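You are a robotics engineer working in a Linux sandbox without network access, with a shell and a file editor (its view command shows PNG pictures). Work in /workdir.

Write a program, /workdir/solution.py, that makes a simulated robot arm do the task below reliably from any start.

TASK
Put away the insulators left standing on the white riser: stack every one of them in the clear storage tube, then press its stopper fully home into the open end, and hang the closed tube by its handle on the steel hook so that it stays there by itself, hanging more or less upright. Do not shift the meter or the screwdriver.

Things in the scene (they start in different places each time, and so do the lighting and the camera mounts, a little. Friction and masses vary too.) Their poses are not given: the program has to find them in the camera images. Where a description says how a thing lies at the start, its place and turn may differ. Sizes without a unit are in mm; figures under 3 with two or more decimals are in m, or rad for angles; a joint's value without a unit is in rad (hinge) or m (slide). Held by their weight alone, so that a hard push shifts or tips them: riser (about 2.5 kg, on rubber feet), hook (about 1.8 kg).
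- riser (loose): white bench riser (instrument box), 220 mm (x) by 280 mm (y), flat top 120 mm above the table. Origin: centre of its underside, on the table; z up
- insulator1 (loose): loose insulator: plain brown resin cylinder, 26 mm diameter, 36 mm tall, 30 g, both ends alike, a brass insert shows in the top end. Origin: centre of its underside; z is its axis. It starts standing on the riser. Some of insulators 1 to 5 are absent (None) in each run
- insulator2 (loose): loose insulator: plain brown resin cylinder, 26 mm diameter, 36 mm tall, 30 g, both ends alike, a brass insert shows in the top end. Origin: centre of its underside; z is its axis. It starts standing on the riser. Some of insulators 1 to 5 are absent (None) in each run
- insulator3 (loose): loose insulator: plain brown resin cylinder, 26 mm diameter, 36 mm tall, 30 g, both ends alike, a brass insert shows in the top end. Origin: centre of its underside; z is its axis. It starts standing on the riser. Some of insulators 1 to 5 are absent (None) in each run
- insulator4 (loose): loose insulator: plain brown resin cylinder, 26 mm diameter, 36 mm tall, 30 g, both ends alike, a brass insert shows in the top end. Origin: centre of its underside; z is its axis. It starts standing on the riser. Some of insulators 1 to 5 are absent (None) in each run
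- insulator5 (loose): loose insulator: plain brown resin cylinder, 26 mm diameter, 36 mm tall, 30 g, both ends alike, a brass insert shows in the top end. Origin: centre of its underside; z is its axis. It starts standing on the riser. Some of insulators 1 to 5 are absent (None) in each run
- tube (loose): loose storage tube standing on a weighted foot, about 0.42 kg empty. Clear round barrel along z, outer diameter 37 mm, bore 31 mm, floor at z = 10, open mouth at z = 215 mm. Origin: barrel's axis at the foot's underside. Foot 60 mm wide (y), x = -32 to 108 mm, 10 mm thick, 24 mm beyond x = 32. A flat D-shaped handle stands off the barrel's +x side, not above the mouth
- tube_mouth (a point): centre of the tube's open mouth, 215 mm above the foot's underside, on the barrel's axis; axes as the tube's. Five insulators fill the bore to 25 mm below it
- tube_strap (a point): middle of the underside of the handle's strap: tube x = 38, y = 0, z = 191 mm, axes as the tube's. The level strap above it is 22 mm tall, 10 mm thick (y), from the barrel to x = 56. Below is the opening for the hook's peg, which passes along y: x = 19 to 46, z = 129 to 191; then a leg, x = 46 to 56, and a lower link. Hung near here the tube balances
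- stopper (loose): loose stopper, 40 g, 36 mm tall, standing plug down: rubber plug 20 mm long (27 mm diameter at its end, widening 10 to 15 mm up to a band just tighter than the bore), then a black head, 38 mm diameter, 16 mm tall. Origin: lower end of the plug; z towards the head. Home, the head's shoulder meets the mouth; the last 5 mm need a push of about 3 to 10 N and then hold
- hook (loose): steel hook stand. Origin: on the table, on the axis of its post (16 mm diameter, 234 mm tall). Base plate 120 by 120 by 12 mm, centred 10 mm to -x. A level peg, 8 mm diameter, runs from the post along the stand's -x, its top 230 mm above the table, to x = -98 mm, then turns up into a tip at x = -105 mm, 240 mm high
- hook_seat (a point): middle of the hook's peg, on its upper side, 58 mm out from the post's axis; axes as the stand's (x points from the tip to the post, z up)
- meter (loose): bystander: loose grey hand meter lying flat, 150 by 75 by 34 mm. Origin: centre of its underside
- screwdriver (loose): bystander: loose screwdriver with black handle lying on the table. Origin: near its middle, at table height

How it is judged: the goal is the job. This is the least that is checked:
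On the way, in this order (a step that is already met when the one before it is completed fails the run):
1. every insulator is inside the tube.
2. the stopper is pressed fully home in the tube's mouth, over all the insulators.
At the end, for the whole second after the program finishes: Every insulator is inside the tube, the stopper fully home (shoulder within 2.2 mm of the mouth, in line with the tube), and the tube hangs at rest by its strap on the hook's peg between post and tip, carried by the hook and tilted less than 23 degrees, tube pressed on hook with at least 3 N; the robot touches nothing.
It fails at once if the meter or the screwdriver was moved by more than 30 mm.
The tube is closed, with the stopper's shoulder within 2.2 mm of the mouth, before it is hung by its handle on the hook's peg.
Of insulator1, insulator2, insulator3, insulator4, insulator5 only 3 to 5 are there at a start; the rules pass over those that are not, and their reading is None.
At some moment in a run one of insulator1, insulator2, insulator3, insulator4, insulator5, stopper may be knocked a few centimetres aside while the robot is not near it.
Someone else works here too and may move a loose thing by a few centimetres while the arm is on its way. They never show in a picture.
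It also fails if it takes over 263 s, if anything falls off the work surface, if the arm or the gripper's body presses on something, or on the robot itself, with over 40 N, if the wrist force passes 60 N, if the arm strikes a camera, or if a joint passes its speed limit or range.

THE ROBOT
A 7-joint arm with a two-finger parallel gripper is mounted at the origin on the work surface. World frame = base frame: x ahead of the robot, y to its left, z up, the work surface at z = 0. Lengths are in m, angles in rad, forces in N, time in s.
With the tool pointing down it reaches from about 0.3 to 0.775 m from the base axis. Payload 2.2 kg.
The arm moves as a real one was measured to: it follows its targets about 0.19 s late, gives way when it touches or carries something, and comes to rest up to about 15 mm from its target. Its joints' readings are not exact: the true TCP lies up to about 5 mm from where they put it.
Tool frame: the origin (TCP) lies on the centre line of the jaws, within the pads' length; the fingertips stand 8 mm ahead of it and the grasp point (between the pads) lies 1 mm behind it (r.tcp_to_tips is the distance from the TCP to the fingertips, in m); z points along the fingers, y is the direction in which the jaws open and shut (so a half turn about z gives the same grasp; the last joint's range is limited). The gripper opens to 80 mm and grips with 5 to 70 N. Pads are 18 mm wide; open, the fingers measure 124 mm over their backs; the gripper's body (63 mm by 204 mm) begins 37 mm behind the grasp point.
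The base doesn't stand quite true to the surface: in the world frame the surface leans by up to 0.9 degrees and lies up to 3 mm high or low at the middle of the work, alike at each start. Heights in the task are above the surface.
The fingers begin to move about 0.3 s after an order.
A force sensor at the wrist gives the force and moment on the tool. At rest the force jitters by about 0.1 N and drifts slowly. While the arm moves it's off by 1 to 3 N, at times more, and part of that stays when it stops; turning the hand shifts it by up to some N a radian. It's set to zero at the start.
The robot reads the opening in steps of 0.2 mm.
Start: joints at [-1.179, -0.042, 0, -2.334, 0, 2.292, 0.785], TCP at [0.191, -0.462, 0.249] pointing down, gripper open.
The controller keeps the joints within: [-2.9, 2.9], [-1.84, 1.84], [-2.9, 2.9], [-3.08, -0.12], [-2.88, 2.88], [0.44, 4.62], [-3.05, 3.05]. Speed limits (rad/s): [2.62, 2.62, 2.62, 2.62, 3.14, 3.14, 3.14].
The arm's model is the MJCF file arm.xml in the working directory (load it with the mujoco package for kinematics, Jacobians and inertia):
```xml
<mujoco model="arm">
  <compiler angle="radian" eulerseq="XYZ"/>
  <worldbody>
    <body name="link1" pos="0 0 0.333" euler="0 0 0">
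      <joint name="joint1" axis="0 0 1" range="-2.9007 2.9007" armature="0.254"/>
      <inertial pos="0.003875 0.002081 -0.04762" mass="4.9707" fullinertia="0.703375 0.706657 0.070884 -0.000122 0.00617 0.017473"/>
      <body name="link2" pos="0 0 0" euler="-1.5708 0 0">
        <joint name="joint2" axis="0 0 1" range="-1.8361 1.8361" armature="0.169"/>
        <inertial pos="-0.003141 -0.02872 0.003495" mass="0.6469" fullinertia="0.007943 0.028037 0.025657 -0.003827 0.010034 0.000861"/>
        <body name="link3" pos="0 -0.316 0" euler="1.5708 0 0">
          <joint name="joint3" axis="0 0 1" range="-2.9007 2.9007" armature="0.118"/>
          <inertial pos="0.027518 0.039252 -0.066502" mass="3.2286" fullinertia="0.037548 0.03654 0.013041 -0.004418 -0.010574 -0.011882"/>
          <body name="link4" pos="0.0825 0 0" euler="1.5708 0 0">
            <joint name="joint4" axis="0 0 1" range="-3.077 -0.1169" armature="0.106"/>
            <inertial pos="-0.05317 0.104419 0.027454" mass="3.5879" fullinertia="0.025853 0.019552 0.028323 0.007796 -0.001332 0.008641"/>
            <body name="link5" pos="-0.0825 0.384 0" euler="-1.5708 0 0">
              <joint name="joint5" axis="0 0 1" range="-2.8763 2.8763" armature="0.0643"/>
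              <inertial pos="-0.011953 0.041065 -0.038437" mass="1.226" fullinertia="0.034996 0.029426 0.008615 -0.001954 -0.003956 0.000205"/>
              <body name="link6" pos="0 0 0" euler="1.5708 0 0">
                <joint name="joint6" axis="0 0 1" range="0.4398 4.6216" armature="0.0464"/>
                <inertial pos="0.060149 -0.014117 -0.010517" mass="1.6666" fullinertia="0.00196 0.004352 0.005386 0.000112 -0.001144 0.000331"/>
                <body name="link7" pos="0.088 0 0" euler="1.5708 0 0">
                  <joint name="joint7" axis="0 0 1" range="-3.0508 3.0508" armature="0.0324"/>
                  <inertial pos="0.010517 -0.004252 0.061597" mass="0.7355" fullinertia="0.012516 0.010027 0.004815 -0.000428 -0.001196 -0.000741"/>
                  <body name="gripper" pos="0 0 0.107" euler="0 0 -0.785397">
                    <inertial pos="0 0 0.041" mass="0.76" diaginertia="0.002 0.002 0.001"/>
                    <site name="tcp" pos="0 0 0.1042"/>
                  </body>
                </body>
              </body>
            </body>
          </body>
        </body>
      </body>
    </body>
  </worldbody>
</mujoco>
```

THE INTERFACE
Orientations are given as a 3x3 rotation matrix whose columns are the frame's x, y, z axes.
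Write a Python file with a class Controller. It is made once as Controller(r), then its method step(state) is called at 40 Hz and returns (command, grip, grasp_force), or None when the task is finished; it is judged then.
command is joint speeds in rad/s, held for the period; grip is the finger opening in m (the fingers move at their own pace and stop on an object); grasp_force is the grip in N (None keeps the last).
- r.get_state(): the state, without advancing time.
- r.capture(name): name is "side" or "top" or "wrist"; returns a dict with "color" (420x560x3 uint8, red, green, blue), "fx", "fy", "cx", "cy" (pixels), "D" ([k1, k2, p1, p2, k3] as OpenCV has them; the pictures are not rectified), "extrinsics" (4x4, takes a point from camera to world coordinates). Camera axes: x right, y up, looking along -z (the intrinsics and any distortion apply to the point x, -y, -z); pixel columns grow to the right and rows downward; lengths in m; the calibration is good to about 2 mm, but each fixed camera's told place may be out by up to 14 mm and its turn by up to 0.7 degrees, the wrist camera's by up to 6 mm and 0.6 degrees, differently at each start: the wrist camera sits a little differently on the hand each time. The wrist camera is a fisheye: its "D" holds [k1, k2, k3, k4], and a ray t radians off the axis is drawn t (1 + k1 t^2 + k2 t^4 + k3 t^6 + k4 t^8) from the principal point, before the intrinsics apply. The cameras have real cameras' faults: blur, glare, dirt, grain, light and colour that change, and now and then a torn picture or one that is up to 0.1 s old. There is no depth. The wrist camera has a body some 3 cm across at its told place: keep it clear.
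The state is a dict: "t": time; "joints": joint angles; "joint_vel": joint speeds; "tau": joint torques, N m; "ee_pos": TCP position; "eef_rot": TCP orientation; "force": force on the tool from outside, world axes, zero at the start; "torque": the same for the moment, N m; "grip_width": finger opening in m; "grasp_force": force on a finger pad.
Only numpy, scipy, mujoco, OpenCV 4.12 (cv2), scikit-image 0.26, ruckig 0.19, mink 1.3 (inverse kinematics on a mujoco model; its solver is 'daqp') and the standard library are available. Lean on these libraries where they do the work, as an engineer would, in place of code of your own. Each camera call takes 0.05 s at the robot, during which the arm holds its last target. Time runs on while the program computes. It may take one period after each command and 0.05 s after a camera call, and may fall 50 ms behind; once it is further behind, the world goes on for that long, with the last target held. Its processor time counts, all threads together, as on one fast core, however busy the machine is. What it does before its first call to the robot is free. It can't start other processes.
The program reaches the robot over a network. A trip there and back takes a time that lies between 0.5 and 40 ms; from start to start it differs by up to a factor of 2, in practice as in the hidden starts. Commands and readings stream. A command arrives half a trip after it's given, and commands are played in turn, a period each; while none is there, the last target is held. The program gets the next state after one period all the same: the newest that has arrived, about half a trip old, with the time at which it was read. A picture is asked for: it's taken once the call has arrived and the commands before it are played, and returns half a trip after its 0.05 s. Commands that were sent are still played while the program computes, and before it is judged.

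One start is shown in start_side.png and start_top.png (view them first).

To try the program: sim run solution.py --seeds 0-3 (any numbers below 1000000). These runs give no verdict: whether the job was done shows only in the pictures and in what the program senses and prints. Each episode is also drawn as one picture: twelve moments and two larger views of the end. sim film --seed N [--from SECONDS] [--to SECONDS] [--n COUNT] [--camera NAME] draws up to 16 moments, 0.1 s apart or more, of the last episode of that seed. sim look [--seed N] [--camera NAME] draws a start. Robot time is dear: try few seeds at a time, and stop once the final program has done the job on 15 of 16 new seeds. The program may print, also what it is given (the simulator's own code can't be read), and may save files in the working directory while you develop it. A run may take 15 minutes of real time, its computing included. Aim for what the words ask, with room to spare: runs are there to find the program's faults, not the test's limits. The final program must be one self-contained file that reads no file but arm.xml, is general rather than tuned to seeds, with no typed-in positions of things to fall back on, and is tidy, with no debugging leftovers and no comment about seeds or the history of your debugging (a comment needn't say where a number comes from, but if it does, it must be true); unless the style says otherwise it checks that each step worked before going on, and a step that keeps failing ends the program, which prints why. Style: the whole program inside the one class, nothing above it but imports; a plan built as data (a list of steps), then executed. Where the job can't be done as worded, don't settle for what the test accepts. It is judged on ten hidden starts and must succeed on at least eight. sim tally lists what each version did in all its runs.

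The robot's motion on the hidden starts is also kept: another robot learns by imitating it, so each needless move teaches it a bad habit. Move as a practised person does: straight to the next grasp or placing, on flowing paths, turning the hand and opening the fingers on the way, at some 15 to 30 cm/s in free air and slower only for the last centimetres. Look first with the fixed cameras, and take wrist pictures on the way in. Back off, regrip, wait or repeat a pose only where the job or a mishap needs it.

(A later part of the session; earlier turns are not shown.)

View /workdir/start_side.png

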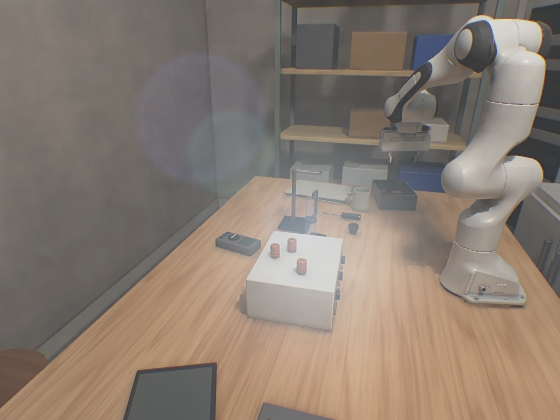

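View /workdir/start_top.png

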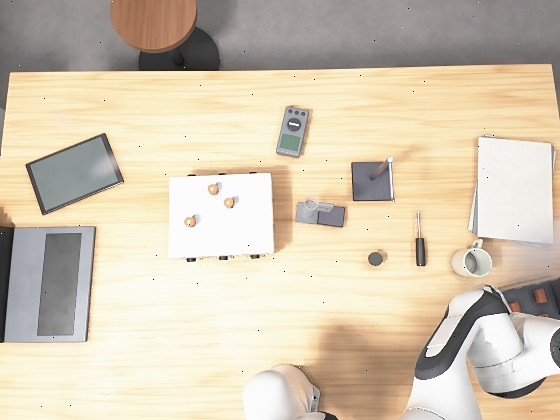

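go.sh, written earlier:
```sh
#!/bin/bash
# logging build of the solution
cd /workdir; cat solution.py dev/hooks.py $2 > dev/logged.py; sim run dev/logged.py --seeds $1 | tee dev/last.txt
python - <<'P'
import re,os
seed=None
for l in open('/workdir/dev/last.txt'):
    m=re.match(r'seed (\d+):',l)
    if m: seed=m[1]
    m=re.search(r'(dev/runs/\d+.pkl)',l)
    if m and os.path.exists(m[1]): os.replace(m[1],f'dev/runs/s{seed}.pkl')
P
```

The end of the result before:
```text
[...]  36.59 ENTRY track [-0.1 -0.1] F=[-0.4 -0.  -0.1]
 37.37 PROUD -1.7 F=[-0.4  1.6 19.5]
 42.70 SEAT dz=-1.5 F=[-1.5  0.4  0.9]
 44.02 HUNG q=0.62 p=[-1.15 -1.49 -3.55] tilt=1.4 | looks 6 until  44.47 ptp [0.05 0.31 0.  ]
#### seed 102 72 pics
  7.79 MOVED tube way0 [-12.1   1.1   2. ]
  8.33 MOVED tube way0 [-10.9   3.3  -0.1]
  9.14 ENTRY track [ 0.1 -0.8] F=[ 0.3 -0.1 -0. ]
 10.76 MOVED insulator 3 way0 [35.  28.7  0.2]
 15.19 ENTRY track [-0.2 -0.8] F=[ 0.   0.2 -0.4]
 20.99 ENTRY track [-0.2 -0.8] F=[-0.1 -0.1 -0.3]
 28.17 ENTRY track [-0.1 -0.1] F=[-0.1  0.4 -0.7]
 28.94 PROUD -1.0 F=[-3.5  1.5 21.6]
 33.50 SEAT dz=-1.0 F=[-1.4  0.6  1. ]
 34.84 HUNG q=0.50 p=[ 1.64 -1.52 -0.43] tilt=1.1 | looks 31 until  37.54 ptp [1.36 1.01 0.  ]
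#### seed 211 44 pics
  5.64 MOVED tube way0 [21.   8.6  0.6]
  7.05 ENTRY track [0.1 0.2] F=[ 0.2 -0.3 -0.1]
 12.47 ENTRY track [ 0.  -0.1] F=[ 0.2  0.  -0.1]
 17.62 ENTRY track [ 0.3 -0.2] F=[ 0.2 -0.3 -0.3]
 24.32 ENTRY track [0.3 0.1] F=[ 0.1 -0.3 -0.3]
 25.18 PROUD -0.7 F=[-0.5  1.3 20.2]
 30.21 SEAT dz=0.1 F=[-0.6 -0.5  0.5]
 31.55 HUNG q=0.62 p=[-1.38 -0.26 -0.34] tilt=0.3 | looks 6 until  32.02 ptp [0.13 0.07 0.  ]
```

```bash
cd /workdir && python dev/ev.py 101 0 27 | grep "===\|PIC.*top\|insulator" | grep -v "weak lying" | cut -c1-100 | head -90; python dev/ev.py 211 0 10 | grep -v "weak\|stroke" | cut -c1-100;  python dev/ev.py 102 34 38 | grep HUNG | cut -c1-60
```

```text
  0.06 PIC 0 top
  0.06    insulator 1 q=0.84 sh=1.00 L=38 sur=0.1 lag=0 d=[-0.   0.1  0.  -0. ]
  0.06    insulator 2 q=0.78 sh=1.00 L=38 sur=0.0 lag=0 d=[-0. -0. -0.  0.]
  0.06    insulator 3 q=0.83 sh=1.00 L=36 sur=0.0 lag=0 d=[-0.  0.  0. -0.]
  0.06    insulator 4 q=0.78 sh=1.00 L=38 sur=0.0 lag=0 d=[-0. -0. -0.  0.]
  0.06    insulator 5 q=0.81 sh=1.00 L=39 sur=0.0 lag=0 d=[-0. -0.  0.  0.]
  0.06 === survey
  0.51 === pick
  1.42      weak insulator None
  2.97    insulator 3 q=0.90 sh=0.79 L=47 sur=0.2 lag=3 d=[ 0.7 -0.3 -0.  -0. ]
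  3.41    insulator 3 q=0.80 sh=1.00 L=95 sur=0.1 lag=-1 d=[0.  0.9 0.  0. ]
  3.41    insulator 1 q=0.91 sh=1.00 L=93 sur=0.3 lag=-4 d=[ 1.  -0.1  0.   0. ]
  4.53 === drop_in
  7.04 PIC 10 top
  7.04      weak insulator q=0.68 sh=1.00 L=38
  7.04    insulator 2 q=0.77 sh=1.00 L=38 sur=0.1 lag=1 d=[-0.3 -0.3 -0.  -0. ]
  7.04    insulator 5 q=0.75 sh=1.00 L=39 sur=0.0 lag=1 d=[-0.2 -0.2  0.  -0. ]
  7.04    insulator 4 q=0.68 sh=1.00 L=38 sur=0.4 lag=1 d=[-0.6 -0.4 -0.   0. ]
  7.04    insulator 6 q=0.69 sh=0.69 L=29 sur=0.0 lag=1 d=[ 0. -0.  0.  0.]
  7.42 === pick
  8.76    insulator 2 q=0.88 sh=1.00 L=65 sur=0.2 lag=-5 d=[ 0.4  0.   0.  -0. ]
  9.22    insulator 2 q=0.76 sh=1.00 L=93 sur=0.0 lag=-2 d=[ 0.1  0.2 -0.   0. ]
  9.22    insulator 5 q=0.89 sh=1.00 L=93 sur=0.2 lag=-6 d=[ 0.6 -0.1 -0.  -0. ]
 10.33 === drop_in
 12.97 PIC 18 top
 12.99    insulator 5 q=0.76 sh=1.00 L=39 sur=0.1 lag=4 d=[-0.1 -0.   0.  -0. ]
 12.99    insulator 4 q=0.71 sh=1.00 L=38 sur=0.3 lag=4 d=[-0.3 -0.1 -0.   0. ]
 12.99    insulator 7 q=0.70 sh=0.67 L=27 sur=0.0 lag=4 d=[0. 0. 0. 0.]
 12.99      weak insulator q=0.26 sh=1.00 L=38
 13.28 === pick
 13.90      weak insulator None
 14.67    insulator 5 q=0.90 sh=1.00 L=65 sur=0.1 lag=-5 d=[-0. -0.  0. -0.]
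 15.18    insulator 4 q=0.75 sh=1.00 L=95 sur=0.1 lag=2 d=[ 0.1 -0.2  0.  -0. ]
 15.18    insulator 5 q=0.76 sh=1.00 L=94 sur=0.4 lag=-3 d=[-0.4  0.1  0.   0. ]
 16.29 === drop_in
 19.07 PIC 27 top
 19.07    insulator 4 q=0.70 sh=1.00 L=38 sur=0.3 lag=7 d=[-0. -0. -0. -0.]
 19.07    insulator 8 q=0.70 sh=0.67 L=27 sur=0.0 lag=7 d=[0.  0.1 0.  0. ]
 19.07      weak insulator q=0.31 sh=1.00 L=38
 19.07      weak insulator q=0.20 sh=0.76 L=27
 19.36 === pick
 20.50    insulator 4 q=0.79 sh=0.64 L=43 sur=0.1 lag=-0 d=[-0. -0. -0. -0.]
 20.97    insulator 4 q=0.80 sh=1.00 L=93 sur=0.6 lag=2 d=[-0.2  0.2  0.   0. ]
 22.08 === drop_in
 24.50 PIC 34 top
 24.52    insulator 9 q=0.73 sh=0.69 L=29 sur=0.0 lag=4 d=[-0. -0.  0. -0.]
 24.81 === pick
 25.60    insulator 9 q=0.85 sh=0.40 L=27 sur=0.1 lag=-1 d=[-0.3  0.2 -0.   0. ]
 26.03    insulator 9 q=0.80 sh=1.00 L=93 sur=0.4 lag=2 d=[-0.4  0.8 -0.  -0. ]
  0.06 PIC 0 top
  0.06    riser q=0.77 sh=1.00 L=378 sur=3.0 lag=0 d=[ 1.4  0.7 -0.4 -0.1]
  0.06    hook q=0.55 sh=1.00 L=284 sur=4.0 lag=0 d=[ 0.5 -2.8  3.6 -0. ]
  0.06    meter q=0.27 sh=1.00 L=147 sur=0.1 lag=0 d=[-0.2 -0.1 -2.8 -0. ]
  0.06    tube q=0.34 sh=1.00 L=270 sur=0.5 lag=0 d=[-0.4  1.1 -4.1  0. ]
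  0.06    stopper q=0.79 sh=1.00 L=44 sur=0.0 lag=0 d=[ 0. -0.  0. -0.]
  0.06    insulator 1 q=0.67 sh=1.00 L=35 sur=0.0 lag=0 d=[-0.1 -0.  -0.  -0. ]
  0.06 === survey
  0.47 PIC 1 wrist v=0.000
  0.47    pads q=0.76 sh=1.00 L=57 sur=1.0 lag=0 d=[-1.7  0.8 -0.7]
  0.47 === pick
  1.36 PIC 2 wrist v=0.266
  1.43    hook q=0.83 sh=1.00 L=308 sur=1.8 lag=-0 d=[ 4.6 -2.2 -2.3 -0. ]
  1.43    stopper q=0.85 sh=1.00 L=56 sur=0.3 lag=2 d=[1.  0.2 0.  0. ]
  2.11 PIC 3 wrist v=0.270
  2.26    hook q=0.71 sh=1.00 L=363 sur=0.5 lag=2 d=[ 1.3 -0.1 -2.3  0. ]
  2.26    tube q=0.82 sh=0.84 L=294 sur=2.0 lag=4 d=[ 2.2 -0.3 -2.7 -0. ]
  2.26    stopper q=0.90 sh=1.00 L=52 sur=0.5 lag=5 d=[-0.2  0.9 -0.   0. ]
  2.85 PIC 4 wrist v=0.272
  2.92    stopper q=0.89 sh=1.00 L=65 sur=0.3 lag=6 d=[ 0.6  0.5 -0.  -0. ]
  2.92    insulator 1 q=0.87 sh=0.74 L=44 sur=0.2 lag=8 d=[ 1.1  0.3 -0.   0. ]
  2.92    tube q=0.57 sh=1.00 L=373 sur=2.7 lag=11 d=[ 0.6  0.5 -7.9  0. ]
  3.34 PIC 5 wrist v=0.173
  3.34    insulator 1 q=0.84 sh=1.00 L=93 sur=1.0 lag=5 d=[ 1.8  3.8  0.  -0. ]
  3.53 PIC 6 wrist v=0.034
  3.53    insulator 1 q=0.76 sh=1.00 L=107 sur=1.0 lag=6 d=[ 0.6  1.2  0.  -0.1]
  4.65 PIC 7 wrist v=0.000
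  4.65    pads q=0.87 sh=1.00 L=41 sur=0.4 lag=0 d=[-0. -0.  0.]
  4.65    held q=0.66 sh=0.62 L=87 sur=0.6 lag=0 d=[-0.6 -0.   0.2]
  4.65 === drop_in
  5.44 PIC 8 wrist v=0.231
  5.64    riser q=0.89 sh=0.64 L=252 sur=0.3 lag=-3 d=[ 0.4 -0.2 -0.2 -0. ]
  5.64    stopper q=0.79 sh=1.00 L=74 sur=1.0 lag=7 d=[ 0.  -0.4 -0.   0. ]
  5.64    tube q=0.54 sh=1.00 L=525 sur=143.4 lag=7 d=[0. 0. 0. 0.] REJECT
  5.64 MOVED tube way0 [21.   8.6  0.6]
  5.64    tube q=0.54 sh=1.00 L=525 sur=4.5 lag=10 d=[ 0.1  2.3 -2.5 -0. ]
  6.11 PIC 9 wrist v=0.080
  6.11    tube q=0.58 sh=0.93 L=390 sur=3.1 lag=-5 d=[ 0.1 -1.1 21.5  0. ]
  6.45 PIC 10 wrist v=0.005
  6.45    tube q=0.58 sh=0.93 L=396 sur=2.0 lag=3 d=[0.1 0.  5.5 0. ]
  7.05 ENTRY track [0.1 0.2] F=[ 0.2 -0.3 -0.1]
  7.25 PIC 11 top
  7.57 PIC 12 wrist v=0.003
  7.57    stopper q=0.73 sh=1.00 L=73 sur=0.2 lag=0 d=[-0.2 -0.2 -0.   0. ]
  7.57    tube q=0.58 sh=1.00 L=504 sur=2.4 lag=-1 d=[ 0.5  0.6  5.7 -0.1]
  7.63 PIC 13 top
  7.63    riser q=0.92 sh=0.51 L=234 sur=0.4 lag=-1 d=[-0.1 -0.1 -0.1 -0. ]
  7.63    insulator 2 q=0.87 sh=1.00 L=37 sur=0.0 lag=-1 d=[ 0. -0.  0. -0.]
  7.63    insulator 3 q=0.83 sh=1.00 L=37 sur=0.0 lag=-1 d=[-0.  0.  0.  0.]
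  7.63 === pick
  8.55 PIC 14 wrist v=0.269
  8.55    stopper q=0.87 sh=1.00 L=71 sur=0.0 lag=-1 d=[ 0.  0. -0. -0.]
  8.55    insulator 2 q=0.93 sh=1.00 L=65 sur=0.1 lag=-1 d=[ 0.1  0.1 -0.  -0. ]
  8.55    riser q=0.86 sh=0.73 L=296 sur=0.1 lag=-3 d=[-0.  -0.1 -0.1  0. ]
  8.55    tube q=0.54 sh=1.00 L=470 sur=2.2 lag=1 d=[-0.   0.1  1.2  0. ]
  9.07 PIC 15 wrist v=0.185
  9.07    insulator 2 q=0.85 sh=1.00 L=95 sur=0.2 lag=-6 d=[ 0.3  0.2 -0.   0. ]
  9.07    insulator 3 q=0.83 sh=1.00 L=99 sur=0.1 lag=-4 d=[ 0.1 -0.1  0.  -0. ]
  9.07    riser q=0.86 sh=0.87 L=354 sur=0.7 lag=3 d=[ 0.2  0.3 -0.5 -0.1]
 34.84 HUNG q=0.50 p=[ 1.64 -1.52 -0.43] tilt=1.1
 34.84 HUNG q=0.43 p=[ -1.59   0.77 194.53] tilt=1.1
 34.93 HUNG q=0.42 p=[ -1.59   1.08 194.53] tilt=1.1
 35.02 HUNG q=0.42 p=[ -1.43   1.41 194.53] tilt=1.1
 35.11 HUNG q=0.35 p=[ -1.03   1.61 194.53] tilt=1.1
 35.20 HUNG q=0.39 p=[ -1.27   1.6  194.53] tilt=1.1
 35.28 HUNG q=0.38 p=[ -1.34   1.44 194.53] tilt=1.1
 35.38 HUNG q=0.38 p=[ -0.59   0.62 194.53] tilt=1.1
 35.47 HUNG q=0.43 p=[ -1.3    0.66 194.53] tilt=1.1
 35.56 HUNG q=0.41 p=[ -1.49   0.66 194.53] tilt=1.1
 35.65 HUNG q=0.42 p=[ -1.58   0.77 194.53] tilt=1.1
 35.74 HUNG q=0.42 p=[ -1.63   1.01 194.53] tilt=1.1
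 35.83 HUNG q=0.42 p=[ -1.53   1.4  194.53] tilt=1.1
 35.92 HUNG q=0.37 p=[ -0.86   1.36 194.53] tilt=1.1
 36.02 HUNG q=0.40 p=[ -0.96   1.51 194.53] tilt=1.1
 36.11 HUNG q=0.40 p=[ -0.65   1.23 194.53] tilt=1.1
 36.20 HUNG q=0.43 p=[ -1.55   1.25 194.53] tilt=1.1
 36.28 HUNG q=0.43 p=[ -1.42   0.82 194.53] tilt=1.1
 36.38 HUNG q=0.40 p=[ -1.36   0.62 194.53] tilt=1.1
 36.47 HUNG q=0.41 p=[ -1.63   0.88 194.53] tilt=1.1
 36.55 HUNG q=0.39 p=[ -1.18   0.86 194.53] tilt=1.1
 36.64 HUNG q=0.39 p=[ -1.09   0.96 194.53] tilt=1.1
 36.73 HUNG q=0.38 p=[ -0.65   1.24 194.53] tilt=1.1
 36.82 HUNG q=0.40 p=[ -0.31   1.23 194.53] tilt=1.1
 36.91 HUNG q=0.40 p=[ -1.14   1.63 194.53] tilt=1.1
 37.00 HUNG q=0.45 p=[ -1.55   1.39 194.53] tilt=1.1
 37.09 HUNG q=0.41 p=[ -1.66   1.17 194.53] tilt=1.1
 37.18 HUNG q=0.44 p=[ -1.67   0.98 194.53] tilt=1.1
 37.27 HUNG q=0.43 p=[ -1.47   0.74 194.53] tilt=1.1
 37.37 HUNG q=0.40 p=[ -1.31   0.74 194.53] tilt=1.1
 37.46 HUNG q=0.42 p=[ -1.52   1.06 194.53] tilt=1.1
 37.54 HUNG q=0.42 p=[ -1.28   1.24 194.53] tilt=1.1
```

```bash
cd /workdir/dev && cat com.py; cat sw2.py; cat > t15.py <<'E'
from rp import *
import re
for sd in '102 211 101 10 12 7 8ok 8g 9 2 3 4 6'.split():
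    d=load(sd); L=d['log']; H=[e for e in d['ev'] if 'HUNG' in e]
    if not H: continue
    t=np.array([l['t'] for l in L]); F=np.array([l['force'] for l in L]); T=np.array([l['torque'] for l in L]); Rs=np.array([l['eef_rot'] for l in L]); w=np.array([l['grip_width'] for l in L])
    Fl=np.einsum('nji,nj->ni',Rs,F); Tl=np.einsum('nji,nj->ni',Rs,T)
    h=[i for i,l in enumerate(L) if l['step']=='hang_tube']; tk=[i for i,l in enumerate(L) if l['step']=='take_tube']
    ts=[float(e[:6]) for e in d['ev'] if 'SEAT' in e][0]
    pre=[i for i in tk if w[i]>.02][-10:]; up=(t>t[h[0]]+.45)&(t<t[h[0]]+.8); carry=(t>ts-1.2)&(t<ts-.45); post=(t>ts+.7)&(t<ts+2); seat=(t>ts+.05)&(t<ts+.3)
    def com(a,b): 
        f=Fl[a].mean(0)-Fl[b].mean(0); q=Tl[a].mean(0)-Tl[b].mean(0); return f[2],-q[1]/f[2]*1e3,f[0]
    turn=[p['turn'] for p in d['pics'] if p['held']=='closed tube'][-1]; s=turn[0,0]
    P=np.array([[float(x) for x in re.search(r'\[(.*)\]',e)[1].split()] for e in H[1:]]); tt=np.array([float(e[:6]) for e in H[1:]])-ts
    u=P@(Rs[-1][:,0]*s); A=np.c_[np.cos(7.2*(tt-.42)),np.sin(7.2*(tt-.42)),1+0*tt]; co=np.linalg.lstsq(A,u,rcond=None)[0]
    n=sum('ENTRY' in e for e in d['ev'])-1
    print(sd,'n',n,'side',s,'lift',np.array(com(up,pre))*[1,s,s],'carry-pre',np.array(com(carry,pre))*[1,s,s],'carry-post',np.array(com(carry,post))*[1,s,s],'seatT',((Tl[seat].mean(0)-Tl[post].mean(0))[1]*s*1e3).round(0),'sway',co[:2],len(u))
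E
python t15.py
```

```text
from rp import *
from plot import plot
rows=[]
for sd in sys.argv[1:]:
    d=load(sd); L=[l for l in d['log'] if l['step'] in('take_tube','hang_tube','check_hanging')]
    t=np.array([l['t'] for l in L]); F=np.array([l['force']@l['eef_rot'] for l in L]); T=np.array([l['torque']@l['eef_rot'] for l in L]); 
    tt=np.linspace(0,8.5,340); f=lambda a:np.array([np.interp(tt,t-t[0],a[:,j]) for j in range(a.shape[1])]).T
    rows+=[f(F),f(T)]
    ks=[k for k,p in enumerate(d['pics']) if p['held']=='closed tube']
    for k in ks:
        c,pic=restore(d,k); Rr,p=c.held_pose(*pic.hand)
        m=c.align(pic,c.shapes['closed tube'],Rr,p,[.003]*3+[.05]*3,c.solids(pic,'held'),p+Rr@[.038,0,.204])
        print(sd,k,'side',c.held_turn[0,0],f'q={m.quality:.2f} foot(tube axes)',(m.p-p)@Rr*1e3,'head',((m.p-p)+(m.R-Rr)@[0,0,.215])@Rr*1e3)
    R0,p0=Rr,p; out=[]
    for k in range(ks[-1]+1,len(d['pics']))[-10:]:
        c,pic=restore(d,k); Rh,ph=c.pose('hook'); 
        l=[l for l in d['log'] if l['step']=='hang_tube'][-3]; Rq,pq,_=c.kinematics(l['joints']+c.x[12:19]); Rr,p=Rq@c.held_turn,pq+Rq@c.x[23:26]
        m=c.align(pic,c.shapes['closed tube'],Rr,p,[.003]*3+[.08]*3,c.solids(pic),p+Rr@c.STRAP); out.append(np.r_[(m.p-p)@Rr*1e3,np.degrees(m.R[:,2]@Rr[:,0]),((m.R.T@(ph+Rh@c.SEAT-m.p))*1e3)[[0,2]]])
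    print('  hung foot xyz, lean to +x, peg at tube x,z',np.mean(out,0),np.ptp(out,axis=0))
plot(rows,tt,'/workdir/dev/P.png',H=250)
from rp import *
for sd in sys.argv[1:]:
    d=load(sd); ks=[k for k,p in enumerate(d['pics']) if p['held'] is None and 'tube' not in p['things'] and k>5]
    l=[l for l in d['log'] if l['step']=='hang_tube'][-3]; ref=None; print('seed',sd)
    for k in ks[:16]+ks[16:][-10:]:
        c,pic=restore(d,k); Rq,pq,_=c.kinematics(l['joints']+c.x[12:19]); Rr,p=Rq@c.held_turn,pq+Rq@c.x[23:26]
        g=cv2.cvtColor(pic.image,cv2.COLOR_RGB2GRAY).astype(np.uint8)
        if ref is None:
            ref=g; Rh,ph=c.pose('hook'); P=np.vstack([np.array([[-32,-28,10],[-32,28,10],[108,28,24],[108,-28,24],[-19,0,231],[56,0,213]])/1e3@Rr.T+p,ph+Rh@[-.105,0,.238]]); px=c.project(pic,P).astype(np.float32)
        n,ok,_=cv2.calcOpticalFlowPyrLK(ref,g,px,None,winSize=(11,11),maxLevel=1)
        print(f"{d['pics'][k]['t']:.2f}",(n-px)[:,1])
102 n 3 side -1.0 lift [  4.11 -34.65   0.91] carry-pre [5.28 1.41 0.17] carry-post [ 5.73 -0.    0.16] seatT 15.0 sway [-0.34  0.32] 31
211 n 3 side 1.0 lift [ 4.41  7.96 -0.06] carry-pre [  5.23 -11.23   0.09] carry-post [ 5.49 -0.57 -0.07] seatT -30.0 sway [-0.02 -0.02] 6
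101 n 5 side 1.0 lift [ 5.23 28.62 -1.21] carry-pre [ 6.21 -3.76  0.08] carry-post [ 6.04 -6.62 -0.2 ] seatT -84.0 sway [-0.16  0.1 ] 6
10 n 3 side -1.0 lift [  4.41 -10.38   0.59] carry-pre [6.01 8.96 0.19] carry-post [6.24 1.99 0.01] seatT 134.0 sway [-0.43  0.23] 12
12 n 4 side -1.0 lift [ 5.07  0.48 -0.31] carry-pre [5.93 6.46 0.06] carry-post [5.88 0.93 0.28] seatT 107.0 sway [0.27 0.13] 13
7 n 4 side 1.0 lift [ 4.17 33.9  -0.39] carry-pre [ 5.72  1.   -0.03] carry-post [ 5.49 -1.   -0.14] seatT -123.0 sway [-0. -0.] 6
8ok n 4 side -1.0 lift [ 5.3   2.01 -0.03] carry-pre [6.   0.86 0.47] carry-post [ 5.81 -0.63  0.22] seatT 123.0 sway [-0.33  0.37] 12
8g n 4 side 1.0 lift [ 5.35 -2.39  0.13] carry-pre [5.7  0.32 0.14] carry-post [ 5.8  -0.17  0.12] seatT 159.0 sway [-0.08  0.02] 6
9 n 3 side -1.0 lift [ 4.27 15.24 -0.47] carry-pre [ 5.54 -1.89  0.87] carry-post [5.74 2.43 0.14] seatT -109.0 sway [-0.38  0.24] 7
2 n 5 side 1.0 lift [  4.4  -24.42   0.62] carry-pre [ 5.99 -1.23  0.15] carry-post [ 5.92 -2.9   0.31] seatT 213.0 sway [-0.02  0.02] 6
3 n 5 side 1.0 lift [  4.57 -52.34   1.29] carry-pre [ 5.94 -9.21  0.16] carry-post [ 6.12 -3.18  0.02] seatT 119.0 sway [ 0.01 -0.01] 6
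4 n 5 side 1.0 lift [ 4.54 -4.59 -0.02] carry-pre [ 5.92 -3.83  0.41] carry-post [ 6.01 -2.84  0.19] seatT 160.0 sway [-0.01 -0.04] 6
6 n 3 side -1.0 lift [ 4.46 33.91 -1.  ] carry-pre [ 6.07  0.11 -0.12] carry-post [ 5.98 -3.95  0.16] seatT -53.0 sway [-0.1   0.11] 6
```

```bash
cd /workdir/dev && cat > t16.py <<'E'
from rp import *
L=[]
for sd in '102 211 101 10 12 7 8ok 8g 9 6'.split():
    d=load(sd); ks=[k for k,p in enumerate(d['pics']) if p['held'] is None and 'tube' not in p['things'] and k>5]
    l=[l for l in d['log'] if l['step']=='hang_tube'][-3]; ref=None; out=[]
    for k in ks:
        if d['pics'][k]['shot']['color'].shape[0]<10: continue
        c,pic=restore(d,k); Rq,pq,_=c.kinematics(l['joints']+c.x[12:19]); Rr,p=Rq@c.held_turn,pq+Rq@c.x[23:26]
        g=cv2.cvtColor(pic.image,cv2.COLOR_RGB2GRAY).astype(np.uint8)
        if ref is None:
            ref=g; Rh,ph=c.pose('hook'); W=np.vstack([np.array([[108,28,24],[108,-28,24],[-32,28,10],[-19,0,231]])/1e3@Rr.T+p,ph+Rh@[-.105,0,.238]]); px=c.project(pic,W).astype(np.float32)
            piv=p+Rr@c.STRAP; per=(c.project(pic,(W-piv)@c.rotation(Rr[:,1]*.01745).T+piv)-px)[:,1]
            im=cv2.resize(pic.image.astype(np.uint8)[130:290,200:340],None,fx=3,fy=3,interpolation=cv2.INTER_CUBIC); cv2.putText(im,sd,(5,20),0,.7,(255,255,255),2); L.append(im)
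        n,ok,_=cv2.calcOpticalFlowPyrLK(ref,g,px,None,winSize=(11,11),maxLevel=1); out.append((n-px)[:,1])
    print(sd,'side',c.held_turn[0,0],'px/deg',per[:4],'ptp px',np.ptp(out,axis=0),'series',np.array(out)[:14,0])
sheet(L,5)
E
python t16.py
```

View /workdir/dev/T.png

```text
102 side -1.0 px/deg [-1.18 -1.17 -1.27  0.88] ptp px [0.2  0.21 2.42 1.08 0.04] series [ 0.   -0.02 -0.01 -0.06 -0.05 -0.01 -0.01 -0.01 -0.02  0.05  0.01 -0.04 -0.09 -0.03]
211 side 1.0 px/deg [1.23 1.24 1.23 0.2 ] ptp px [0.88 1.38 0.09 0.19 0.04] series [0.   0.34 0.66 0.72 0.88 0.61]
101 side 1.0 px/deg [1.21 1.22 1.22 0.21] ptp px [1.23 1.81 0.04 0.37 0.04] series [ 0.   -0.32 -0.76 -1.23 -1.11 -0.79]
10 side -1.0 px/deg [-1.18 -1.17 -1.26  0.94] ptp px [0.1  0.73 2.   1.69 0.07] series [ 0.   -0.01  0.03  0.07  0.07  0.06  0.   -0.01 -0.01 -0.02 -0.02 -0.01]
12 side -1.0 px/deg [-1.21 -1.21 -1.31  0.99] ptp px [ 0.14  0.12 21.12  3.21  0.15] series [ 0.   -0.05 -0.06 -0.06 -0.08 -0.08 -0.07 -0.09 -0.08 -0.08 -0.07 -0.09 -0.14]
7 side 1.0 px/deg [1.23 1.24 1.23 0.21] ptp px [0.32 0.62 0.06 0.09 0.08] series [0.   0.02 0.2  0.31 0.32 0.22]
8ok side -1.0 px/deg [-1.19 -1.19 -1.28  0.96] ptp px [0.16 0.42 2.45 1.44 0.14] series [ 0.    0.05  0.11  0.05  0.01  0.05 -0.01 -0.03 -0.   -0.05  0.01 -0.01]
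8g side 1.0 px/deg [1.23 1.24 1.23 0.21] ptp px [1.75 1.34 0.12 0.22 0.05] series [0.   0.62 1.36 1.75 1.74 1.5 ]
9 side -1.0 px/deg [-1.2  -1.19 -1.29  0.95] ptp px [0.1  0.16 0.54 0.7  0.06] series [0.   0.05 0.03 0.1  0.09 0.08 0.03]
6 side -1.0 px/deg [-1.21 -1.21 -1.3   0.97] ptp px [0.26 0.21 0.57 0.5  0.15] series [0.   0.01 0.26 0.13 0.01 0.03]
```

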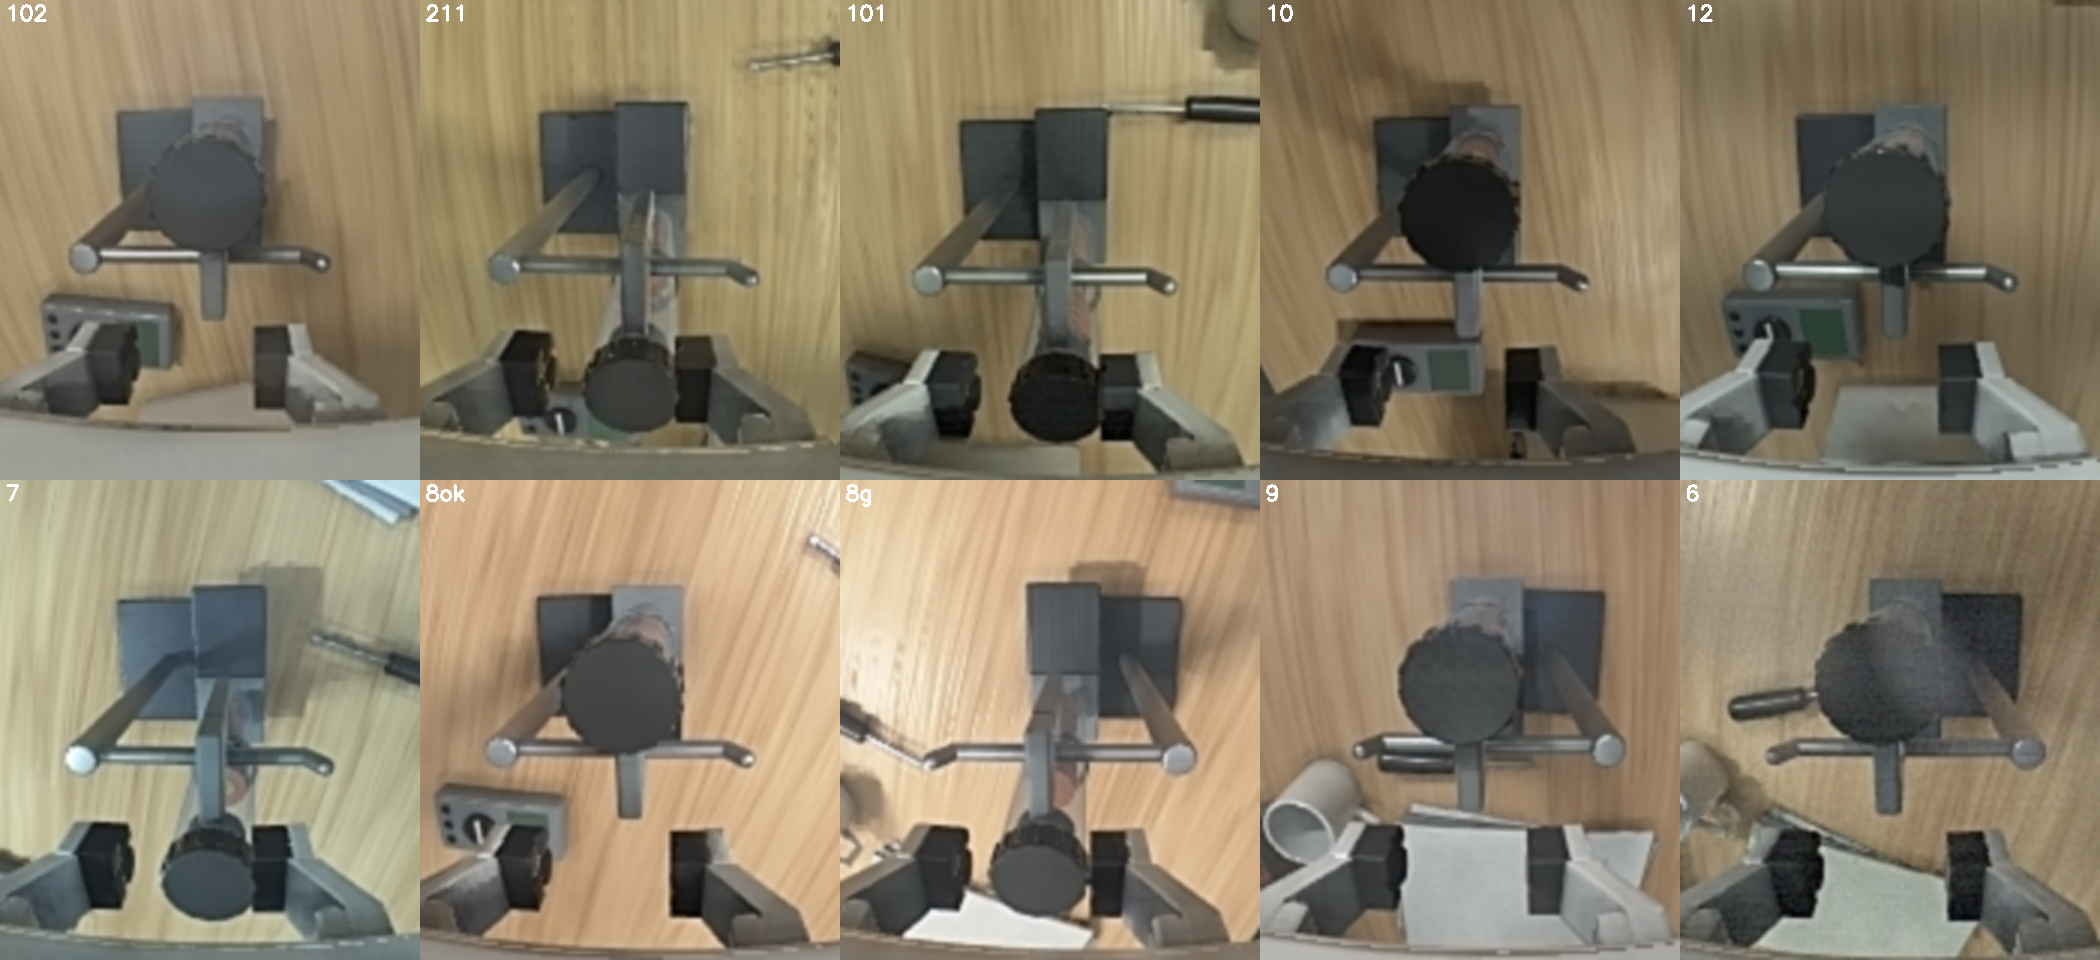

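```bash
cd /workdir && cat > /tmp/e.py <<'E'
import sys; sys.path.insert(0,'dev')
import edit
from edit import *
meth('check_hanging','''
    def check_hanging(self):
        """Sees that the tube has stayed upright on the peg, and waits if its foot still sways."""
        yield from self.until(self.end_time() + self.DELAY)
        picture = yield from self.snap()
        R, p = self.hung
        solids = self.solids(picture)
        tube = self.align(picture, self.shapes["closed tube"], R, p, [0.003] * 3 + [0.08] * 3,
                          solids, p + R @ self.STRAP)
        if not self.convincing(tube, "tube", -0.1) or tube.R[2, 2] < np.cos(0.25):
            return "the tube is not seen hanging upright"
        solids += self.placed("closed tube", tube.R, tube.p)[2:]
        leans, deadline = deque(maxlen=10), self.now + 12.0
        while self.now < deadline:
            foot = self.align(picture, self.shapes["tube base"], tube.R, tube.p, [1e-4] * 3 + [0.05] * 3,
                              solids, tube.p + tube.R @ self.STRAP)
            if foot:
                leans.append((self.now, foot.R[:, 2] @ R[:, 0]))
            if len(leans) == leans.maxlen and self.amplitude(*np.transpose(leans)) < self.AT_REST:
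                return None
            picture = yield from self.snap()
        return "the tube still swings"
''')
rep('''    def force(self, count=4):''','''    def amplitude(self, times, leans):
        """The amplitude of the hanging tube's swing that best explains its leans."""
        waves = np.c_[np.cos(self.SWING_RATE * times), np.sin(self.SWING_RATE * times), np.ones(len(times))]
        return np.linalg.norm(np.linalg.lstsq(waves, leans)[0][:2])

    def force(self, count=4):''')
rep('''    TUBE_WEIGHT = 5.6               # N, filled and closed
''','''    TUBE_WEIGHT = 5.6               # N, filled and closed
    SWING_RATE = 7.2                # rad/s, on the peg
    AT_REST = 0.007                 # rad of swing that count as none
''')
rep('''        return [(faces @ R.T, offsets + faces @ (p @ R))
                for kind, R, p in placed for faces, offsets in self.shapes[kind].solids]
''','''        return [solid for body in bodies for solid in self.placed(*body)]

    def placed(self, kind, R, p):
        return [(faces @ R.T, offsets + faces @ (p @ R)) for faces, offsets in self.shapes[kind].solids]
''')
edit.s=edit.s.replace('placed = [','bodies = [').replace('placed += [','bodies += [')
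rep('''            "head": [rod((0, 0, 20), (0, 0, 36), 19)],
''','')
rep('''            if not self.hidden(top.p, self.pose(name)[1][None] + [0, 0, 0.02], self.solids(top, name))[0]:
''','''            shape = self.shapes[self.things[name].kind]
            if self.outline(top, shape, *self.pose(name), self.solids(top, name)).share > 0.9:
''')
save()
E
python /tmp/e.py; cd dev; cat > t17.py <<'E'
from rp import *
for sd in '102 211 101 10 12 7 8ok 8g 9 6 2 3 4'.split():
    d=load(sd); ks=[k for k,p in enumerate(d['pics']) if p['held'] is None and 'tube' not in p['things'] and k>5]
    l=[l for l in d['log'] if l['step']=='hang_tube'][-3]; tube=None; out=[]
    ts=[float(e[:6]) for e in d['ev'] if 'SEAT' in e][0]; n=sum('ENTRY' in e for e in d['ev'])-1
    for k in ks:
        if d['pics'][k]['shot']['color'].shape[0]<10: continue
        c,pic=restore(d,k); Rq,pq,_=c.kinematics(l['joints']+c.x[12:19]); Rr,p=Rq@c.held_turn,pq+Rq@c.x[23:26]
        if tube is None:
            so=c.solids(pic); tube=c.align(pic,c.shapes['closed tube'],Rr,p,[.003]*3+[.08]*3,so,p+Rr@c.STRAP); so+=c.placed('closed tube',tube.R,tube.p)[2:]
        f=c.align(pic,c.shapes['tube base'],tube.R,tube.p,[1e-4]*3+[.05]*3,so,tube.p+tube.R@c.STRAP); out.append((d['pics'][k]['t']-ts,np.degrees(f.R[:,2]@Rr[:,0])))
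    t,u=np.transpose(out); A=np.c_[np.cos(7.2*(t-.5)),np.sin(7.2*(t-.5)),1+0*t]; co=np.linalg.lstsq(A,u)[0]
    print(sd,'n',n,'side',c.held_turn[0,0],co,'res',np.std(u-A@co).round(2),u)
E
python t17.py
```

```text
102 n 3 side -1.0 [-0.23  0.7   1.26] res 0.15 [0.68 1.06 1.65 2.14 2.21 1.67 1.3  0.72 0.36 0.57 0.86 1.36 1.93 2.12 1.74 1.39 0.82 0.64 0.62 0.8  1.29 1.65 1.91 1.79 1.59 1.06 0.79 0.69 0.86 0.99 1.45]
211 n 3 side 1.0 [-0.3   0.55  0.53] res 0.02 [0.15 0.45 0.89 1.12 1.13 0.82]
101 n 5 side 1.0 [ 0.43 -0.83 -1.92] res 0.03 [-1.19 -1.73 -2.29 -2.79 -2.8  -2.59]
10 n 3 side -1.0 [-0.42  0.79  0.89] res 0.09 [0.14 0.81 1.4  1.64 1.71 1.48 0.99 0.15 0.07 0.12 0.57 1.08]
12 n 4 side -1.0 [-0.02 -0.05 -0.43] res 0.05 [-0.45 -0.36 -0.45 -0.56 -0.45 -0.42 -0.36 -0.41 -0.37 -0.4  -0.53 -0.44 -0.51]
7 n 4 side 1.0 [-0.17  0.28 -0.74] res 0.02 [-0.98 -0.85 -0.61 -0.46 -0.39 -0.52]
8ok n 4 side -1.0 [-0.33  0.8   1.16] res 0.08 [0.46 0.96 1.42 1.97 2.02 1.85 1.28 0.52 0.44 0.43 0.59 1.25]
8g n 4 side 1.0 [-0.25  0.82  0.31] res 0.07 [-0.33  0.38  0.67  1.1   1.14  0.84]
9 n 3 side -1.0 [-0.46  0.74  0.96] res 0.05 [0.28 0.9  1.42 1.72 1.75 1.53 1.02]
6 n 3 side -1.0 [-0.01 -0.04 -0.03] res 0.02 [-0.01 -0.08 -0.07 -0.04 -0.06 -0.04]
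2 n 5 side 1.0 [ 0.16 -0.38 -0.98] res 0.1 [-0.84 -0.9  -1.19 -1.46 -1.44 -1.01]
3 n 5 side 1.0 [ 0.03 -0.01 -0.69] res 0.01 [-0.66 -0.67 -0.67 -0.69 -0.72 -0.71]
4 n 5 side 1.0 [ 0.01 -0.07 -0.91] res 0.01 [-0.86 -0.93 -0.96 -0.98 -0.96 -0.95]
```

```bash
cd /workdir && cat > /tmp/e.py <<'E'
import sys; sys.path.insert(0,'dev')
import edit
from edit import *
rep('SWING_RATE = 7.2 ','SWING_RATE = 7.4 ')
rep('''        down = self.stroke_to(target(self.SEAT[0], 0.0, self.STRAP[0]), 0.05)
''','''        balance = np.interp(self.stacked, self.INSULATORS, self.BALANCE)
        down = self.stroke_to(target(self.SEAT[0], 0.0, balance), 0.05)
''')
a=edit.s.index('    # Sizes of the things'); b=edit.s.index('    # The plainest face')
edit.s=edit.s[:a]+'''    # The things. Lengths are in m.
    RISER_TOP = 0.120
    PLUG = 0.020
    MOUTH = 0.215
    STRAP = np.array([0.038, 0.0, 0.191])
    OPENING_X = 0.0325              # middle of the handle's opening
    SEAT = np.array([-0.058, 0.0, 0.230])
    TIP_X = -0.105
    INSULATORS = (3, 5)             # fewest and most at a start
    BALANCE = (0.040, 0.037)        # tube x at which it hangs upright with that many
    TUBE_WEIGHT = 5.6               # N, filled and closed
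    SWING_RATE = 7.4                # rad/s, on the peg
    AT_REST = 0.007                 # rad of swing that count as none

'''+edit.s[b:]
save()
E
python /tmp/e.py; sed -i "s/if s.hung is not None and m: s.note(f'HUNG q={m.quality:.2f} p={np.round((m.p-s.hung\[1\])\*1e3,2)}/if s.hung is not None and m: s.note(f'HUNG q={m.quality:.2f} p={np.round((m.p-s.hung[1])*1e3,2)}/" dev/hooks.py; awk 'length>120' solution.py; sed -n 1,215p solution.py
```

```bash
cd /workdir && bash dev/go.sh 103-106; python dev/sum.py 103 104 105 106 | grep -v ENTRY; for s in 103 104 105 106; do python dev/ev.py $s | grep ENTRY | cut -c20-32 | tr '\n' ' '; echo; done
```

```text
import itertools
import time
from collections import Counter, deque
from types import SimpleNamespace

import cv2
import mujoco
import numpy as np
from scipy.spatial.transform import Rotation


class Controller:
    """Fills the tube with the insulators, closes it and hangs it on the hook.

    Seeing: outlines of solid models are matched to edges in the pictures. One Kalman filter holds
    the things' places together with the errors of the cameras, joint readings and table plane.
    Moving: the hand's path is a sum of overlapping smooth strokes, in the coordinates
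    (x, y, z, lean about x, lean about y, yaw), followed by a servo that offsets lag and friction.
    Doing: the plan is a list of steps. Each is a generator that yields once per control period
    and returns None if it worked, or else what went wrong.
    """

    # The things. Lengths are in m.
    RISER_TOP = 0.120
    PLUG = 0.020
    MOUTH = 0.215
    STRAP = np.array([0.038, 0.0, 0.191])
    OPENING_X = 0.0325              # middle of the handle's opening
    SEAT = np.array([-0.058, 0.0, 0.230])
    TIP_X = -0.105
    INSULATORS = (3, 5)             # fewest and most at a start
    BALANCE = (0.040, 0.037)        # tube x at which it hangs upright with that many
    TUBE_WEIGHT = 5.6               # N, filled and closed
    SWING_RATE = 7.4                # rad/s, on the peg
    AT_REST = 0.007                 # rad of swing that count as none

    # The plainest face of each thing from above: its size, middle along x, height, and the number
    # of ways round in which it looks the same.
    FACES = {
        "riser": SimpleNamespace(size=(0.22, 0.28), middle=0.0, height=0.12, ways=1),
        "hook": SimpleNamespace(size=(0.12, 0.12), middle=-0.01, height=0.012, ways=4),
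        "meter": SimpleNamespace(size=(0.15, 0.075), middle=0.0, height=0.025, ways=1),
        "tube": SimpleNamespace(size=(0.14, 0.06), middle=0.038, height=0.018, ways=2),
        "stopper": SimpleNamespace(size=(0.038, 0.038), middle=0.0, height=0.03, ways=1),
    }

    # Mixes of the logarithms of red, green and blue in which things stand out but shadows do not.
    GREY_ON_WOOD = (-1.0, 0.0, 0.9)
    WHITE_ON_WOOD = (-0.7, 0.0, 1.0)
    RED_ON_WHITE = (1.0, -0.8, -0.2)
    RED_ON_WOOD = (1.0, -1.6, 0.6)

    # Grasps: height of the TCP above the thing's origin, opening on the way in, width held, grip.
    GRASPS = {
        "insulator": SimpleNamespace(height=0.029, opening=0.046, width=0.026, force=20.0),
        "lying insulator": SimpleNamespace(height=0.013, opening=0.056, width=0.026, force=30.0),
        "stopper": SimpleNamespace(height=0.032, opening=0.056, width=0.038, force=50.0),
        "closed tube": SimpleNamespace(height=0.204, opening=0.050, width=0.010, force=60.0),
    }
    PIECES = ("insulator", "lying insulator", "stopper")
    ROUND = ("insulator", "stopper")
    GATE = 0.014                    # gap at which the last picture before a grasp or entry is taken
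    TIPPING = 1.2                   # tilt of the hand at which a lying insulator settles on its end
    SPEED = 0.27
    TURN_SPEED = 1.4
    TRIES = 4

    # The arm's response, fitted to logged motion: delay, joint and flange impedance, friction.
    DT = 0.025
    DELAY = 0.11
    FINGER_DELAY = 0.3
    JOINT_STIFFNESS = np.diag([40.0, 30, 50, 25, 35, 25, 10])
    JOINT_DAMPING = np.diag([4.5, 6.3, 5, 5.4, 3, 2.4, 1.2])
    FLANGE_STIFFNESS = np.repeat([400.0, 15.0], 3)
    FLANGE_DAMPING = np.repeat([37.0, 2.0], 3)
    FRICTION = np.array([0.87, 1.15, 0.76, 0.75, 0.83, 0.76, 0.32])
    SAG = 1.9                       # N of the hand's weight that the arm leaves uncarried
    USED = [0, 1, 3, 4, 5, 6]       # joint 3 stays put, which fixes the elbow

    # The filter's state. Each thing adds (x, y, yaw, height above the table).
    MOUNT = np.arange(0, 6)         # wrist camera on the hand: shift, turn
    TOP = np.arange(6, 12)          # top camera: shift, turn
    JOINTS = np.arange(12, 19)      # true minus read joint angles
    PLANE = np.arange(19, 22)       # table: height, slope along x, slope along y
    SWELL = np.arange(22, 23)       # pixels by which outlines look too large
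    HELD = np.arange(23, 26)        # origin of the held piece in the tool frame
    SHAKE = np.arange(26, 33)       # one picture's own pose error, and its age
    CELL = 0.005                    # grid on which the top picture is searched
    MIDDLE = 0.55                   # x at which the table's height is counted

    # ------------------------------------------------------------------ plan and execution

    def __init__(self, r):
        cv2.setNumThreads(1)
        self.r = r
        self.model = mujoco.MjModel.from_xml_path("arm.xml")
        self.data = mujoco.MjData(self.model)
        self.shapes = self.make_shapes()
        self.x = np.zeros(33)
        self.P = np.diag(np.r_[[0.003] * 3, [0.005] * 3, [0.008] * 3, [0.006] * 3,
                               [0.003] * 4, [0.012] * 3, 0.003, 0.012, 0.012, 0.3, [0.001] * 10] ** 2)
        self.things = {}
        self.numbers = itertools.count(1)
        self.expected = self.stacked = 0    # insulators that there must be, and put in so far
        self.held = None                    # kind of the thing between the fingers
        self.held_turn = np.eye(3)          # its axes in the tool frame
        self.hung = None                    # pose in which the tube was let go
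        self.mount = None                   # the wrist camera's told pose in the tool frame
        self.clutter = np.zeros((0, 2))

        self.state = r.get_state()
        self.history = deque([self.state], maxlen=12)
        heading = self.state["eef_rot"][:, 0]
        self.origin = np.r_[self.state["ee_pos"], 0, 0, np.arctan2(heading[1], heading[0])]
        self.strokes = []
        self.q_path = self.state["joints"].copy()
        self.q_sent = self.state["joints"].copy()
        self.friction = np.zeros(7)
        self.trim = np.zeros(7)
        self.lift = self.lift_goal = 0.0    # upward force added to the hand, N
        self.touching = False               # in contact: height errors are left alone
        self.lead = 0.0
        self.grip, self.grip_force = 0.08, 20.0
        self.tick = time.process_time()

        self.plan = [(self.survey,)]
        self.job = self.execute()

    def make_plan(self):
        return self.filling_steps() + [
            (self.check_riser,),
            (self.pick, "stopper"),
            (self.press_stopper,),
            (self.take_tube,),
            (self.hang_tube,),
            (self.check_hanging,),
        ]

    def filling_steps(self):
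        """Steps for each known insulator: first those that a knock would most easily send overboard."""
        R, p = self.pose("riser")

        def urgency(name):
            margin = np.array(self.FACES["riser"].size) / 2 - np.abs((self.pose(name)[1] - p) @ R)[:2]
            return self.things[name].kind == "lying insulator", margin.min()

        steps = []
        for name in sorted(self.insulators(), key=urgency):
            if self.things[name].kind == "lying insulator":
                steps += [(self.pick, name), (self.stand_up, name)]
            steps += [(self.pick, name), (self.drop_in, name)]
        return steps

    def execute(self):
        """Runs the plan. A step that fails is tried again, after any steps it has put before it."""
        failures = Counter()
        while self.plan:
            step = self.plan.pop(0)
            action, *args = step
            label, rest = " ".join([action.__name__, *args]), len(self.plan)
            try:
                problem = yield from action(*args)
            except RuntimeError as beyond_repair:
                problem, failures[label] = str(beyond_repair), self.TRIES
            if problem is None:
                continue
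            failures[label] += 1
            if failures[label] >= self.TRIES:
                print(f"Giving up at '{label}': {problem}.")
                self.brake()
                yield from self.until(self.end_time())
                return
            print(f"{self.now:.1f} s, '{label}': {problem}; trying again.")
            self.plan.insert(len(self.plan) - rest, step)
        print(f"Done after {self.now:.1f} s: {self.stacked} insulators in the closed tube, which hangs on the hook.")

    def step(self, state):
        self.tick = time.process_time()
        self.state = state
        self.history.append(state)
        if next(self.job, "finished") == "finished":
            return None
        return self.servo(), self.grip, self.grip_force

    @property
    def now(self):
        return self.state["t"]

    def until(self, t):
        while self.now < t:
            yield

    def breathe(self):
        """Lets a command go out when this period's computing time is used up."""
        if time.process_time() - self.tick > 0.014:
            yield

    # ------------------------------------------------------------------ steps

    def survey(self):
        """Finds everything with the top camera, and the wrist camera's place from the pads."""
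        self.things.clear()
        top = self.photo("top")
        for name in self.FACES:
            if not self.find(top, name) and name != "meter":
                return f"cannot find the {name}"
        self.find_insulators(top)
        self.find_clutter(top)
        self.expected = np.clip(len(self.insulators()), *self.INSULATORS)
        if not self.see_pads((yield from self.snap()), search=True):
            return "the wrist camera does not show the fingers"
        self.plan += self.make_plan()

    def pick(self, name):
        """Takes an insulator or the stopper from above."""
```

```text
seed 103: ran (51.49 s, 0.88 s of it while the program computed)
  peaks (forces smoothed over 0.04 s; joint_speed as a share of its limit): {'wrist_N': 20.7, 'joint_speed': 0.63}; upsets: ['tube was moved 18 mm at 3.9 s', 'insulator4 knocked at 21.9 s']
  printed:
    Done after 50.1 s: 5 insulators in the closed tube, which hangs on the hook.
    dev/runs/223572903.pkl mount [ 2.7 -2.3 -0.8  4.4  1.3 -0.8] joints [  2.5  -0.1   1.8  -1.5   9.8   0.  -12.5] plane [-3.3 13.3 -4.4] swell -0.25
seed 104: ran (40.96 s, 0.78 s of it while the program computed)
  peaks (forces smoothed over 0.04 s; joint_speed as a share of its limit): {'wrist_N': 21.59, 'joint_speed': 0.47}
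  printed:
    Done after 39.5 s: 4 insulators in the closed tube, which hangs on the hook.
    dev/runs/223505606.pkl mount [ 4.   2.3  0.9  6.5 -4.  -0. ] joints [ 1.6  0.3  2.2 -0.5 11.2  0.5 -7.4] plane [-3.1 14.5 -3.9] swell -0.17
seed 105: ran (48.38 s, 1.05 s of it while the program computed)
  peaks (forces smoothed over 0.04 s; joint_speed as a share of its limit): {'wrist_N': 21.81, 'joint_speed': 0.42}; upsets: ['insulator3 knocked at 27.3 s']
  printed:
    Done after 47.0 s: 4 insulators in the closed tube, which hangs on the hook.
    dev/runs/223517973.pkl mount [ 0.4 -5.1 -0.3  1.4 -5.2  1.4] joints [ 0.3  0.4  0.6  0.   9.8 -2.8 -5. ] plane [-2.7 10.6 -1.1] swell -0.27
seed 106: ran (50.0 s, 1.07 s of it while the program computed)
  peaks (forces smoothed over 0.04 s; joint_speed as a share of its limit): {'wrist_N': 19.92, 'joint_speed': 0.37}; upsets: ['insulator2 knocked at 44.0 s']
  printed:
    Done after 48.6 s: 5 insulators in the closed tube, which hangs on the hook.
    dev/runs/223550549.pkl mount [ 1.1 -1.3  0.2 -2.7 -1.9 -0.6] joints [ -0.5   0.3   0.6   0.1   9.3  -2.8 -14. ] plane [-1.6 10.1 -2.1] swell -0.2
seed 103 drawn, picture: /workdir/pics/film_75_103.png
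seed 104 drawn, picture: /workdir/pics/film_75_104.png
seed 105 drawn, picture: /workdir/pics/film_75_105.png
seed 106 drawn, picture: /workdir/pics/film_75_106.png
4 run
#### seed 103 114 pics
  3.03 MOVED insulator 3 way0 [ 32.3 -82.5   1.1]
  6.57 MOVED tube way0 [  0.3 -16.2  -0. ]
  8.11 MOVED insulator 5 way0 [-37.7  68.6   0.1]
 37.92 PROUD -1.6 F=[-2.6  0.9 20.3]
 43.39 SEAT dz=-1.5 F=[-0.9  0.8  0.6]
 44.73 HUNG q=0.65 p=[ 1.29 -3.56 -2.89] tilt=1.9 | looks 60 until  50.12 ptp [2.59 7.22 1.2 ]
#### seed 104 55 pics
  2.61 MOVED hook way1 [10.3  1.5 -1. ]
 32.38 PROUD -0.2 F=[-2.4  1.8 21.6]
 37.33 SEAT dz=-2.2 F=[-1.5  0.8  0.1]
 38.67 HUNG q=0.72 p=[-2.3   0.67  0.36] tilt=0.4 | looks 10 until  39.48 ptp [0.57 1.56 0.29]
#### seed 105 64 pics
  4.00 MOVED insulator 1 way0 [-96.5 -82.1   4.1]
  5.38 MOVED insulator 1 way0 [94.4 72.3 -0. ]
 27.29 MOVED insulator 2 way0 [104.1 -25.5  -0.6]
 28.01 MOVED insulator 2 way0 [-106.2   28.    -1.5]
 40.64 PROUD -1.3 F=[-2.9 -0.2 21.1]
 44.88 SEAT dz=-0.1 F=[-0.6  0.4  0.4]
 46.20 HUNG q=0.58 p=[ 0.87 -1.61 -1.01] tilt=0.9 | looks 10 until  46.99 ptp [0.61 1.37 0.26]
#### seed 106 102 pics
 36.78 PROUD -0.4 F=[-0.4 -0.1 20.4]
 42.84 SEAT dz=-1.1 F=[-1.   0.5  0.7]
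 44.16 HUNG q=0.64 p=[ 7.04  0.79 -0.06] tilt=1.8 | looks 51 until  48.59 ptp [9.91 5.67 1.22]
[0.2 0. ] F=[ [-0.2 -0.2] F [ 0.3 -0.2] F [ 0.4 -0.1] F [-0.2 -0.3] F [-0.1 -0.4] F 
[0.  0.2] F=[ [ 0.2 -0.2] F [0.1 0.2] F=[ [0.2 0.1] F=[ [-0.3  0.3] F 
[ 0.3 -0.6] F [-0.3 -0.2] F [-0.2 -0.2] F [-0.  -0.3] F [0.3 0.1] F=[ 
[-0.3 -0.2] F [-0.3  0. ] F [-0.4 -0.1] F [-0.4 -0.3] F [-0.3 -0.1] F [-0.3  0.1] F
```

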